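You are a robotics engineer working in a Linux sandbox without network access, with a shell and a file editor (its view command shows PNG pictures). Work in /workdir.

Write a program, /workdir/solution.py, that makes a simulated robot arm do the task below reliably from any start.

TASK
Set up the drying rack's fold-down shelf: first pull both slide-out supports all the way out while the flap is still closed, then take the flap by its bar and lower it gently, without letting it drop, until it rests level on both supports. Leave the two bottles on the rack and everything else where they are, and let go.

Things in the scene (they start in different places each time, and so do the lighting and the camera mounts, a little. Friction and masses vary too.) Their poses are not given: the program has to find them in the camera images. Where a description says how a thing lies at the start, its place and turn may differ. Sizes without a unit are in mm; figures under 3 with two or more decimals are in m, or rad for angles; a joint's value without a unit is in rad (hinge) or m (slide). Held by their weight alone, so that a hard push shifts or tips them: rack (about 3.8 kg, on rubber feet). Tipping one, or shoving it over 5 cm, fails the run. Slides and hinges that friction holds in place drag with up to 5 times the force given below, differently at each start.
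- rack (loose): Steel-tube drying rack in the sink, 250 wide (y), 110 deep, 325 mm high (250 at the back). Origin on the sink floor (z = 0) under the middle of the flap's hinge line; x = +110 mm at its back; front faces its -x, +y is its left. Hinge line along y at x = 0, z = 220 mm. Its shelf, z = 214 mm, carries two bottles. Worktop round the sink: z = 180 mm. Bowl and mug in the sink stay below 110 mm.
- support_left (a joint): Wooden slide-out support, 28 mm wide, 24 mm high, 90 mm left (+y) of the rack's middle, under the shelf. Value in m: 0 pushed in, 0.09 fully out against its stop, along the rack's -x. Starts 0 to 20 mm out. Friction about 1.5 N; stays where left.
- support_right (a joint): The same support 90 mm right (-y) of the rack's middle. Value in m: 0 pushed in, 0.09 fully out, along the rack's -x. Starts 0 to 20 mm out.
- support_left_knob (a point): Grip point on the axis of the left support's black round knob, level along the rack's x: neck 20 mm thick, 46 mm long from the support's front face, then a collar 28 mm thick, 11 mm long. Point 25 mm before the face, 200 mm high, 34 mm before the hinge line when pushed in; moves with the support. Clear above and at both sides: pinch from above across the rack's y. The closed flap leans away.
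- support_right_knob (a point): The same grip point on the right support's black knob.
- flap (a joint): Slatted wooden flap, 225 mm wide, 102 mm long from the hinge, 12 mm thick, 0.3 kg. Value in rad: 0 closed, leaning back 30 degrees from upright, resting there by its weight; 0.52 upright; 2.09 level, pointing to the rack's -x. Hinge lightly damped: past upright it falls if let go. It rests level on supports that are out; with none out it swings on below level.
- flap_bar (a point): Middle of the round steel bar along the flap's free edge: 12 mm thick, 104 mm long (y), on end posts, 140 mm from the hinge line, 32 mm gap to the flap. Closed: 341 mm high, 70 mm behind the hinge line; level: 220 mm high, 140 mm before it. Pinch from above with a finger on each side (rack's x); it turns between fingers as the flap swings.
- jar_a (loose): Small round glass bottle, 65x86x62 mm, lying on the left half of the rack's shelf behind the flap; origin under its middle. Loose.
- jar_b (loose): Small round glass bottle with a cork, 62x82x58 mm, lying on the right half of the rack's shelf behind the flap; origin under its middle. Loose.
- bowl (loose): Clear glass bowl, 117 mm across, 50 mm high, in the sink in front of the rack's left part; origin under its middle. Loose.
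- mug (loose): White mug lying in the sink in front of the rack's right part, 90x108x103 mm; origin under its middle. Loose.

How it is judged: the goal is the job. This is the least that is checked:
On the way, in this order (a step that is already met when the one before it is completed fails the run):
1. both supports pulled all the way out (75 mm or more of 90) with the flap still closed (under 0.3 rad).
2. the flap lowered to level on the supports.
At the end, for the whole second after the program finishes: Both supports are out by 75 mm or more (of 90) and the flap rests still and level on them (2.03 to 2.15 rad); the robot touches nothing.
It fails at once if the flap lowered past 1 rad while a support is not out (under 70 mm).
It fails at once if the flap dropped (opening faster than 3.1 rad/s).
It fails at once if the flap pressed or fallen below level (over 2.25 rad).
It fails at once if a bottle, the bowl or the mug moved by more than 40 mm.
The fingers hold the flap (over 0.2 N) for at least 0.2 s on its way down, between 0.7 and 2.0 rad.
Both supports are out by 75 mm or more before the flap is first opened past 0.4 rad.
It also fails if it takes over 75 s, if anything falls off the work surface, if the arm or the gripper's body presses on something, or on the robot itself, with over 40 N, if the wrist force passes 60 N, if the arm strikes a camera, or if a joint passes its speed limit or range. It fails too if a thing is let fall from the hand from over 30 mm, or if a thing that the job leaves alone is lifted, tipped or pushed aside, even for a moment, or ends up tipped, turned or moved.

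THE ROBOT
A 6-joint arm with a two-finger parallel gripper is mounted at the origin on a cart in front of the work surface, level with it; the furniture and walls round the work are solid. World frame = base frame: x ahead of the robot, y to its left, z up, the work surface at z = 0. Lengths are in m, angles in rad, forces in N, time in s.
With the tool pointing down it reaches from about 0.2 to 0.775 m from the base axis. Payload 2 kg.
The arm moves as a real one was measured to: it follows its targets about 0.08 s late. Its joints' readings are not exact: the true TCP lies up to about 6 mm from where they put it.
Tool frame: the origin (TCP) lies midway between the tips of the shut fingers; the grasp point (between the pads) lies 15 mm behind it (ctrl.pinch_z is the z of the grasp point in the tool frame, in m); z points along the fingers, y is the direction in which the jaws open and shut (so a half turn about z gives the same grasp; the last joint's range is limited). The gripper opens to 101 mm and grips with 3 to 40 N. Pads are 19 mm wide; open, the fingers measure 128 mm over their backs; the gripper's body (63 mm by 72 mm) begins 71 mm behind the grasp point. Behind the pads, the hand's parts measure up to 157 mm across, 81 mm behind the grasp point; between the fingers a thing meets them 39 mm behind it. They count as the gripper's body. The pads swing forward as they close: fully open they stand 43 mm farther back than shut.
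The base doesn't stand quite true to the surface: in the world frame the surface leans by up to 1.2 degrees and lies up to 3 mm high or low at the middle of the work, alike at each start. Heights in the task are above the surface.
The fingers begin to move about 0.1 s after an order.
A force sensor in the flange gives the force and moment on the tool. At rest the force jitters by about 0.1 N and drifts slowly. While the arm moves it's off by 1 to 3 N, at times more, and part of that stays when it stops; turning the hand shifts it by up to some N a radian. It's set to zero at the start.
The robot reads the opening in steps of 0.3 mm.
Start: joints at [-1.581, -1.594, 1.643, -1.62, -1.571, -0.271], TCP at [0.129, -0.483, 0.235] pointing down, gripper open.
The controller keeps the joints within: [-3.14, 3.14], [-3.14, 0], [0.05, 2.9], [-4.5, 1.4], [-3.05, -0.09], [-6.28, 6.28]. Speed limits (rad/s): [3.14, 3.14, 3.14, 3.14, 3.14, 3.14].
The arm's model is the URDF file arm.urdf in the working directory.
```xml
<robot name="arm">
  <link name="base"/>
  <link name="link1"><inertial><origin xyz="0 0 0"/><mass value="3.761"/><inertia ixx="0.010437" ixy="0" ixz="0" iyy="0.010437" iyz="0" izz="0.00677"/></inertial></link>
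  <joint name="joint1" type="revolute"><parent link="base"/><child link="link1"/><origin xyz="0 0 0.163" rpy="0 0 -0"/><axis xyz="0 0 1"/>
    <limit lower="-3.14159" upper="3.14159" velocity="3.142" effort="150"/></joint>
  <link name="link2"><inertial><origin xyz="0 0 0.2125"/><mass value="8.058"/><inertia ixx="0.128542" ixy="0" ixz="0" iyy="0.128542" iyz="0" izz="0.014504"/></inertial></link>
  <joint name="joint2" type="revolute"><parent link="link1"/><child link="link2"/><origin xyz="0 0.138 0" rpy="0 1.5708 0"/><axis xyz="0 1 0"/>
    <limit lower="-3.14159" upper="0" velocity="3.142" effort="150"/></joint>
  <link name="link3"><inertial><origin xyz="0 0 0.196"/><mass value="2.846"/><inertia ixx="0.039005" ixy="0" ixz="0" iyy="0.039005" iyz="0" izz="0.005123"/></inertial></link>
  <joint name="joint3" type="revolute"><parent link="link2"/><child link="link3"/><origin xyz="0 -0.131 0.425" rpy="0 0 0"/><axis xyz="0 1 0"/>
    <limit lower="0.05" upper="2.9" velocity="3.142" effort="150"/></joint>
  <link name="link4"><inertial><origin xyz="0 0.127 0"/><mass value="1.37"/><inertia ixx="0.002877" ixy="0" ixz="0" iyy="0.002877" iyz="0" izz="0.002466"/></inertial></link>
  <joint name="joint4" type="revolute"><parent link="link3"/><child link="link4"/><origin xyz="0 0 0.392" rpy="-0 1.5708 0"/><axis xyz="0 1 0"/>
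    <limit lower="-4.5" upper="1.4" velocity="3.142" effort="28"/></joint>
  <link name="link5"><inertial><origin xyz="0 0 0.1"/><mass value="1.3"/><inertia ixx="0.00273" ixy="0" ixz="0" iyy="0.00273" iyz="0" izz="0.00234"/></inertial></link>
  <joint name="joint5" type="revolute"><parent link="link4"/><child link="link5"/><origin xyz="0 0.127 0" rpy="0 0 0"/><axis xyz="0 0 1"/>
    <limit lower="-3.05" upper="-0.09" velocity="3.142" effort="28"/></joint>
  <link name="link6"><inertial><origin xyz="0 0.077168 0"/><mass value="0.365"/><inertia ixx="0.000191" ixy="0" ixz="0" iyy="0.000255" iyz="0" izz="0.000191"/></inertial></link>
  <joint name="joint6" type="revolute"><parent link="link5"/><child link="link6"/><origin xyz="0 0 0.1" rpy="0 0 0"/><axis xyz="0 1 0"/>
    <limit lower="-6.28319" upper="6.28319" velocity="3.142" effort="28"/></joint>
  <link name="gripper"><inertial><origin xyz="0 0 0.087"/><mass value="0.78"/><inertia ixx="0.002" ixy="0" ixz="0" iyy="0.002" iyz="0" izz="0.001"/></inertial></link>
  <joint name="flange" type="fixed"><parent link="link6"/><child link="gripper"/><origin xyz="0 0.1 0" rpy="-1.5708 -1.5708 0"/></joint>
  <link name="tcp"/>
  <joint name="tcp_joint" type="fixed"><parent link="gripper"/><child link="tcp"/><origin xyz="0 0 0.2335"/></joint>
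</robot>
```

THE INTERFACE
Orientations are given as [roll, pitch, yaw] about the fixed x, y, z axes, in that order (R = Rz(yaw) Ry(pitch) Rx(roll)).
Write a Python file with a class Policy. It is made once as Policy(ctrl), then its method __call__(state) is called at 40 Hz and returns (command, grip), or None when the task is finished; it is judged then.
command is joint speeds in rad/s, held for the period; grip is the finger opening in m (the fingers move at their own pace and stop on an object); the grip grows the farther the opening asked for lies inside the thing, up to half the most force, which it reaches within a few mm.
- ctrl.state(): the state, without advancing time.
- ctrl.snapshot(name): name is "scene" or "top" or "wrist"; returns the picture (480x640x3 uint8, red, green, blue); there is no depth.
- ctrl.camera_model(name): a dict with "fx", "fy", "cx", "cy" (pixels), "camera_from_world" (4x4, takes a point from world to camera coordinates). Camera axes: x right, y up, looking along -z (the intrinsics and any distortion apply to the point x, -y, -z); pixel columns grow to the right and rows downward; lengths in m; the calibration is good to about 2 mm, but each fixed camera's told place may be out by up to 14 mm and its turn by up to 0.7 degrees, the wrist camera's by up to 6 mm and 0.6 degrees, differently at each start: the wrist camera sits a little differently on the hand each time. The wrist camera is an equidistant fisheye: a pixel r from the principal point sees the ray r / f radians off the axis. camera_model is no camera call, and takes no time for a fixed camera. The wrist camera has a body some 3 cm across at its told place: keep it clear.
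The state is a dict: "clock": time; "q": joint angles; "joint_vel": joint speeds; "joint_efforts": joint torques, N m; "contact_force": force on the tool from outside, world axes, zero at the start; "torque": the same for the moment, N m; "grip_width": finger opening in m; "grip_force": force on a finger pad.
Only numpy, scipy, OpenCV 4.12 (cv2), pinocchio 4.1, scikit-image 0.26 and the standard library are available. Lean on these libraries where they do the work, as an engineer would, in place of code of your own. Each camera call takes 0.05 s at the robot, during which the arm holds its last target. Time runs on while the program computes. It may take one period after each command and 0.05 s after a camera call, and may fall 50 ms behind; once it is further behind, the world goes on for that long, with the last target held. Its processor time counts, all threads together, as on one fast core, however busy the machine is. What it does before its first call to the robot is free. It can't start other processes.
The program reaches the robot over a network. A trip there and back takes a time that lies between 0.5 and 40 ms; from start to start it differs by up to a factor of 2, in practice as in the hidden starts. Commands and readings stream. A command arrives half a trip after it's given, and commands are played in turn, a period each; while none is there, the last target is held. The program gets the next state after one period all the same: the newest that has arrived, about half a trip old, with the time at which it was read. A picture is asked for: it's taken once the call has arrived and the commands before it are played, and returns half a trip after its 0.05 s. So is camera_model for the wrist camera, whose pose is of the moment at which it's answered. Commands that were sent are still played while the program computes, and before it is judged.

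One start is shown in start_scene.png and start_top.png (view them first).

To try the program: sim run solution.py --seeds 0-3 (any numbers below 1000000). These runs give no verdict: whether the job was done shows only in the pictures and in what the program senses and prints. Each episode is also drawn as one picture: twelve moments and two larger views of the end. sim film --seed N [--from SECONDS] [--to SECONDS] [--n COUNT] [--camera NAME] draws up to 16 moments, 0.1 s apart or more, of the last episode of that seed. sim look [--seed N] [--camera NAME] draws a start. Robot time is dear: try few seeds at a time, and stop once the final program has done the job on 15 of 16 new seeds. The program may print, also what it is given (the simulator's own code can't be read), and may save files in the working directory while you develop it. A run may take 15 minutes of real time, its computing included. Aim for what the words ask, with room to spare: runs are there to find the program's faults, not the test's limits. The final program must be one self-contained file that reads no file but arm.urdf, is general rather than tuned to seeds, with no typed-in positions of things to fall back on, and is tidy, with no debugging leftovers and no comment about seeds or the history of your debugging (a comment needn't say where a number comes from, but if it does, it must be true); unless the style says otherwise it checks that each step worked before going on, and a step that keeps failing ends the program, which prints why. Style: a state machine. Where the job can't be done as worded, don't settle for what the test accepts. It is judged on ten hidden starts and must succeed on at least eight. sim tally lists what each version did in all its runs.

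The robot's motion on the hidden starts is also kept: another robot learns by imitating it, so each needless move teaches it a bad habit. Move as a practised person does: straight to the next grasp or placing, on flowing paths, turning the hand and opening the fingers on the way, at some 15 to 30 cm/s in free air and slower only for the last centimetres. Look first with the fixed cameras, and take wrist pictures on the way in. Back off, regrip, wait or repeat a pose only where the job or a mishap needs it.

View /workdir/start_scene.png

View /workdir/start_top.png

```bash
cd /workdir; ls -la; sim --help; sim run --help; sim look --help; sim film --help; nproc
```

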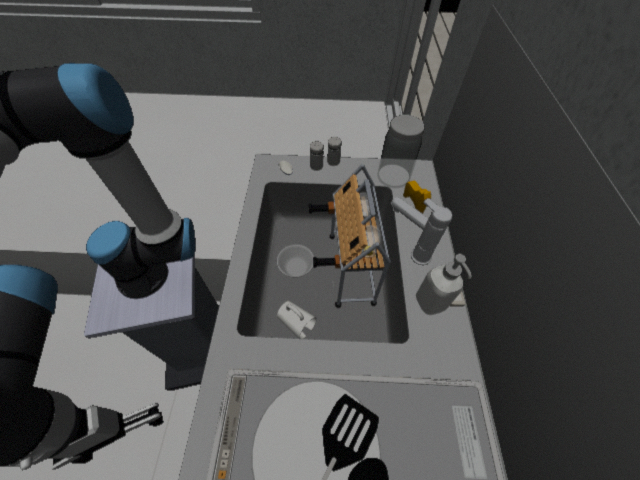

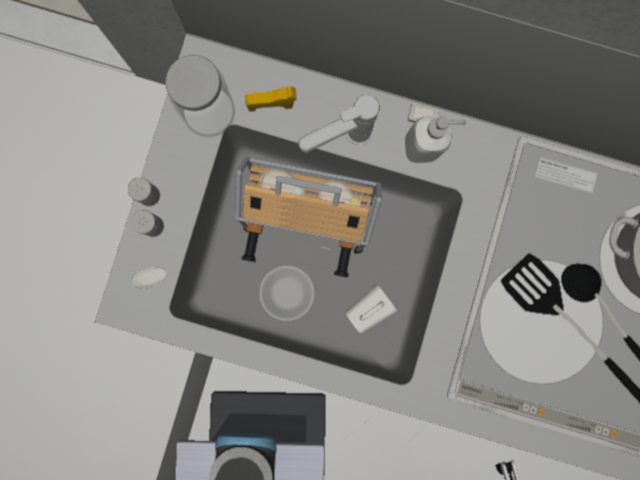

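```text
total 792
drwxr-xr-x  3 agent agent   4096 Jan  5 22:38 .
drwxr-xr-x 23 root  root    4096 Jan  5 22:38 ..
-rw-r--r--  1 agent agent   2854 Jan  1  1970 arm.urdf
drwxr-xr-x  2 agent agent   4096 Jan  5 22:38 pics
-rw-r--r--  1 agent agent 462589 Jan  1  1970 start_scene.png
-rw-r--r--  1 agent agent 330158 Jan  1  1970 start_top.png
usage: sim [-h] {run,look,film,tally} ...

positional arguments:
  {run,look,film,tally}

options:
  -h, --help            show this help message and exit
usage: sim run [-h] [--seeds SEEDS] [--film] program

positional arguments:
  program

options:
  -h, --help     show this help message and exit
  --seeds SEEDS
  --film
usage: sim look [-h] [--seed SEED] [--camera CAMERA]

options:
  -h, --help       show this help message and exit
  --seed SEED
  --camera CAMERA
usage: sim film [-h] [--seed SEED] [--from START] [--to STOP] [--n N]
                [--camera CAMERA]

options:
  -h, --help       show this help message and exit
  --seed SEED
  --from START
  --to STOP
  --n N
  --camera CAMERA
4
```

```bash
cd /workdir; mkdir -p dev data; cat > dev/cap.py <<'E'
import numpy as np, pickle, time, os
class Policy:
    def __init__(s, ctrl):
        d={}
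        for n in ("scene","top","wrist"):
            d[n]=(ctrl.snapshot(n),ctrl.camera_model(n))
        d['state']=ctrl.state()
        k="%d"%(abs(d['top'][1]['camera_from_world'][0][3])*1e6)
        print(k,ctrl.pinch_z,d['state'],[ (n,d[n][1]) for n in ("scene","top","wrist")], [a for a in dir(ctrl) if a[0]!='_'])
        pickle.dump(d,open(f"data/cap_{k}.pkl","wb"))
    def __call__(s,st): return None
E
sim run dev/cap.py --seeds 0-7 | cut -c1-1500 | head -90; ls data pics
```

```text
seed 0: ran (1.49 s)
  peaks (forces smoothed over 0.04 s; joint_speed as a share of its limit): {'wrist_N': 0.02, 'joint_speed': 0.0}
  printed:
    105430 -0.015 {'clock': 0.1917, 'q': array([-1.5813  , -1.5939  ,  1.6434  , -1.6203  , -1.5708  , -0.271296]), 'joint_vel': array([-1.32880489e-04, -9.56153879e-04,  6.23767936e-05,  1.39632425e-04,
           -3.31918738e-04, -1.42849009e-04]), 'joint_efforts': array([ 5.02762763e-01, -2.19279237e+01, -2.24786313e+01, -2.37304861e+00,
            2.32621888e-02,  3.27681631e-03]), 'contact_force': array([0.06967075, 0.03409129, 0.02862244]), 'torque': array([-0.00341783,  0.00041961, -0.00479251]), 'grip_force': 0.0, 'grip_width': 0.100792} [('scene', {'fx': 322.9409591844954, 'fy': 322.9409591844954, 'cx': 318.4063473498674, 'cy': 235.23294441380153, 'camera_from_world': array([[ 0.96405136, -0.26288841, -0.03866076, -0.54247794],
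           [ 0.23631059,  0.78171241,  0.57713345, -0.1419222 ],
           [-0.1215001 , -0.56552224,  0.81573423, -1.02365919],
           [ 0.        ,  0.        ,  0.        ,  1.        ]])}), ('top', {'fx': 701.3132623879067, 'fy': 701.3132623879067, 'cx': 315.39946916827137, 'cy': 248.2090959792559, 'camera_from_world': array([[-0.00291407, -0.99995081,  0.00948094, -0.10543095],
           [ 0.99906288, -0.00250179,  0.04320995, -0.57597911],
           [-0.04318411,  0.00959797,  0.99902103, -1.49720782],
           [ 0.        ,  0.        ,  0.        ,  1.        ]])}), ('wrist', {'fx': 424.5738315453089, 'fy': 424.5738315453089, 'cx': 318.28018400750943, 'cy': 237.50604252055484, 'camera_from_world': array([[-9.66164407e-01, -2.57926837e-01, -2.92801915e-04,
            -2.12499624e-02],
           [ 2.39178505e-01, -8.95509246e-01, -3.75308983e-01,
            -3.88256526e-01],
           [ 9.65400519e-02, -3.62680213e-01,  9.26899715e-01,
            -5.98387108e-01],
           [ 0.00000000e+00,  0.00000000e+00,  0.00000000e+00,
             1.00000000e+00]])})] ['MotionError', 'camera_model', 'pinch_z', 'snapshot', 'state']
seed 1: ran (1.48 s)
  peaks (forces smoothed over 0.04 s; joint_speed as a share of its limit): {'wrist_N': 0.02, 'joint_speed': 0.0}
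  printed:
    105045 -0.015 {'clock': 0.1833, 'q': array([-1.5813  , -1.5939  ,  1.6434  , -1.6203  , -1.5708  , -0.271296]), 'joint_vel': array([-8.72966518e-04, -2.15374185e-04, -3.87915971e-05, -1.17051510e-03,
           -1.00736661e-03,  9.13873298e-04]), 'joint_efforts': array([ 4.99661701e-01, -2.19241842e+01, -2.24659114e+01, -2.36856452e+00,
            2.29523516e-02, -2.88565832e-03]), 'contact_force': array([0.05860744, 0.05689233, 0.05083983]), 'torque': array([ 0.00229726,  0.00150904, -0.00340297]), 'grip_force': 0.0, 'grip_width': 0.100792} [('scene', {'fx': 322.9409591844954, 'fy': 322.9409591844954, 'cx': 318.4063473498674, 'cy': 235.23294441380153, 'camera_from_world': array([[ 0.9611594 , -0.27560669, -0.01461349, -0.58370538],
           [ 0.23232264,  0.77935399,  0.58192229, -0.16338353],
           [-0.14899259, -0.56271513,  0.81311309, -0.98869684],
           [ 0.        ,  0.        ,  0.        ,  1.        ]])}), ('top', {'fx': 701.3132623879067, 'fy': 701.3132623879067, 'cx': 315.39946916827137, 'cy': 248.2090959792559, 'camera_from_world': array([[-0.01893444, -0.99977607,  0.00945019, -0.10504559],
           [ 0.99963414, -0.01874746,  0.01949662, -0.53133433],
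           [-0.01931509,  0.00981589,  0.99976526, -1.50003256],
           [ 0.        ,  0.        ,  0.        ,  1.        ]])}), ('wrist', {'fx': 424.5738315453089, 'fy': 424.5738315453089, 'cx': 318.28018400750943, 'cy': 237.50604252055484, 'camera_from_world': array([[-9.66164392e-01, -2.57926892e-01, -2.92855358e-04,
            -2.12524829e-02],
           [ 2.39178556e-01, -8.95509154e-01, -3.75309170e-01,
            -3.88256439e-01],
           [ 9.65400731e-02, -3.62680401e-01,  9.26899639e-01,
            -5.98385758e-01],
           [ 0.00000000e+00,  0.00000000e+00,  0.00000000e+00,
             1.00000000e+00]])})] ['MotionError', 'camera_model', 'pinch_z', 'snapshot', 'state']
seed 2: ran (1.49 s)
  peaks (forces smoothed over 0.04 s; joint_speed as a share of its limit): {'wrist_N': 0.02, 'joint_speed': 0.0}
  printed:
    99589 -0.015 {'clock': 0.1917, 'q': array([-1.5813  , -1.5939  ,  1.6434  , -1.6203  , -1.5708  , -0.271296]), 'joint_vel': array([ 1.04501379e-03, -1.89369371e-04, -9.83048159e-05,  3.06024862e-04,
            7.48657546e-04,  2.38904498e-04]), 'joint_efforts': array([ 5.04268463e-01, -2.19259601e+01, -2.24768559e+01, -2.37559577e+00,
            1.88827510e-02,  1.00348999e-03]), 'contact_force': array([ 0.26280003, -0.01938024, -0.04536582]), 'torque': array([ 0.0036912 ,  0.00240339, -0.00281662]), 'grip_force': 0.0, 'grip_width': 0.100792} [('scene', {'fx': 322.9409591844954, 'fy': 322.9409591844954, 'cx': 318.4063473498674, 'cy': 235.23294441380153, 'camera_from_world': array([[ 0.96671209, -0.25558433, -0.01201615, -0.55448319],
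           [ 0.21608299,  0.79035123,  0.57328272, -0.12817727],
           [-0.1370251 , -0.55679582,  0.81926951, -1.01295101],
           [ 0.        ,  0.        ,  0.        ,  1.        ]])}), ('top', {'fx': 701.3132623879067, 'fy': 701.3132623879067, 'cx': 315.39946916827137, 'cy': 248.2090959792559, 'camera_from_world': array([[-0.0307097 , -0.99952575,  0.00227984, -0.09958989],
           [ 0.99852607, -0.03057671,  0.04484146, -0.56623833],
           [-0.04475049,  0.00365355,  0.99899151, -1.52496298],
           [ 0.        ,  0.        ,  0.        ,  1.        ]])}), ('wrist', {'fx': 424.5738315453089, 'fy': 424.5738315453089, 'cx': 318.28018400750943, 'cy': 237.50604252055484, 'camera_from_world': array([[-9.66164407e-01, -2.57926837e-01, -2.92801915e-04,
            -2.12560139e-02],
           [ 2.39178505e-01, -8.95509246e-01, -3.75308983e-01,
            -3.88259643e-01],
           [ 9.65400519e-02, -3.62680213e-01,  9.26899715e-01,
            -5.98385154e-01],
           [ 0.00000000e+00,  0.00000000e+00,  0.00000000e+00,
             1.00000000e+00]])})] ['MotionError', 'camera_model', 'pinch_z', 'snapshot', 'state']
seed 3: ran (1.5 s)
  peaks (forces smoothed over 0.04 s; joint_speed as a share of its limit): {'wrist_N': 0.02, 'joint_speed': 0.0}
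  printed:
    120797 -0.015 {'clock': 0.2, 'q': array([-1.5813  , -1.5939  ,  1.6434  , -1.6203  , -1.5708  , -0.271296]), 'joint_vel': array([ 2.09145506e-04,  1.49331844e-04,  2.90013037e-04,  2.13003437e-05,
           -1.54949102e-04, -1.35258598e-04]), 'joint_efforts': array([ 4.95027268e-01, -2.19261379e+01, -2.24689660e+01, -2.37138133e+00,
            1.69335752e-02,  2.75371734e-03]), 'contact_force': array([ 0.0249139 , -0.12533678,  0.06340349]), 'torque': array([0.006834  , 0.00695367, 0.0051072 ]), 'grip_force': 0.0, 'grip_width': 0.100792} [('scene', {'fx': 322.9409591844954, 'fy': 322.9409591844954, 'cx': 318.4063473498674, 'cy': 235.23294441380153, 'camera_from_world': array([[ 0.9766244 , -0.21491807,  0.00387303, -0.55742377],
           [ 0.17269966,  0.79524986,  0.58116477, -0.12934467],
           [-0.12798284, -0.56691082,  0.8137767 , -1.01242899],
           [ 0.        ,  0.        ,  0.        ,  1.        ]])}), ('top', {'fx': 701.3132623879067, 'fy': 701.3132623879067, 'cx': 315.39946916827137, 'cy': 248.2090959792559, 'camera_from_world': array([[-0.0121058 , -0.99987493,  0.01017687, -0.12079763],
           [ 0.99956365, -0.01182653,  0.02706738, -0.55113857],
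           [-0.02694364,  0.01050011,  0.99958181, -1.52652243],
           [ 0.        ,  0.        ,  0.        ,  1.        ]])}), ('wrist', {'fx': 424.5738315453089, 'fy': 424.5738315453089, 'cx': 318.28018400750943, 'cy': 237.50604252055484, 'camera_from_world': array([[-9.66164407e-01, -2.57926837e-01, -2.92801915e-04,
            -2.12517350e-02],
           [ 2.39178505e-01, -8.95509246e-01, -3.75308983e-01,
            -3.88256942e-01],
           [ 9.65400519e-02, -3.62680213e-01,  9.26899715e-01,
            -5.98386318e-01],
           [ 0.00000000e+00,  0.00000000e+00,  0.00000000e+00,
             1.00000000e+00]])})] ['MotionError', 'camera_model', 'pinch_z', 'snapshot', 'state']
seed 4: ran (1.5 s)
  peaks (forces smoothed over 0.04 s; joint_speed as a share of its limit): {'wrist_N': 0.02, 'joint_speed': 0.0}
  printed:
    103409 -0.015 {'clock': 0.2, 'q': array([-1.5813  , -1.5939  ,  1.643388, -1.6203  , -1.5708  , -0.271296]), 'joint_vel': array([ 0.00083283, -0.00055562, -0.00101602, -0.0010405 , -0.00080211,
            0.00122791]), 'joint_efforts': array([ 5.01027602e-01, -2.19246131e+01, -2.24730587e+01, -2.36230957e+00,
            1.09297920e-02, -5.15779596e-03]), 'contact_force': array([ 0.11004589,  0.01946633, -0.14456959]), 'torque': array([ 9.44017253e-03,  3.06386160e-06, -1.18392952e-03]), 'grip_force': 0.0, 'grip_width': 0.100792} [('scene', {'fx': 322.9409591844954, 'fy': 322.9409591844954, 'cx': 318.4063473498674, 'cy': 235.23294441380153, 'camera_from_world': array([[ 0.96490799, -0.26208465, -0.01625428, -0.56455587],
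           [ 0.22825481,  0.80653613,  0.54534321, -0.13308783],
           [-0.12981642, -0.52991614,  0.83805524, -1.0210735 ],
           [ 0.        ,  0.        ,  0.        ,  1.        ]])}), ('top', {'fx': 701.3132623879067, 'fy': 701.3132623879067, 'cx': 315.39946916827137, 'cy': 248.2090959792559, 'camera_from_world': array([[-0.03750902, -0.99920695,  0.01336189, -0.10340904],
           [ 0.99820647, -0.03684045,  0.04718712, -0.57741997],
           [-0.04665744,  0.01510787,  0.99879669, -1.47716991],
           [ 0.        ,  0.        ,  0.        ,  1.        ]])}), ('wrist', {'fx': 424.5738315453089, 'fy': 424.5738315453089, 'cx': 318.28018400750943, 'cy': 237.50604252055484, 'camera_from_world': array([[-9.66164407e-01, -2.57926837e-01, -2.92801915e-04,
            -2.12524444e-02],
           [ 2.39178505e-01, -8.95509246e-01, -3.75308983e-01,
data:
cap_103409.pkl
cap_105045.pkl
cap_105430.pkl
cap_109142.pkl
cap_120797.pkl
cap_145311.pkl
cap_147491.pkl
cap_99589.pkl

pics:
```

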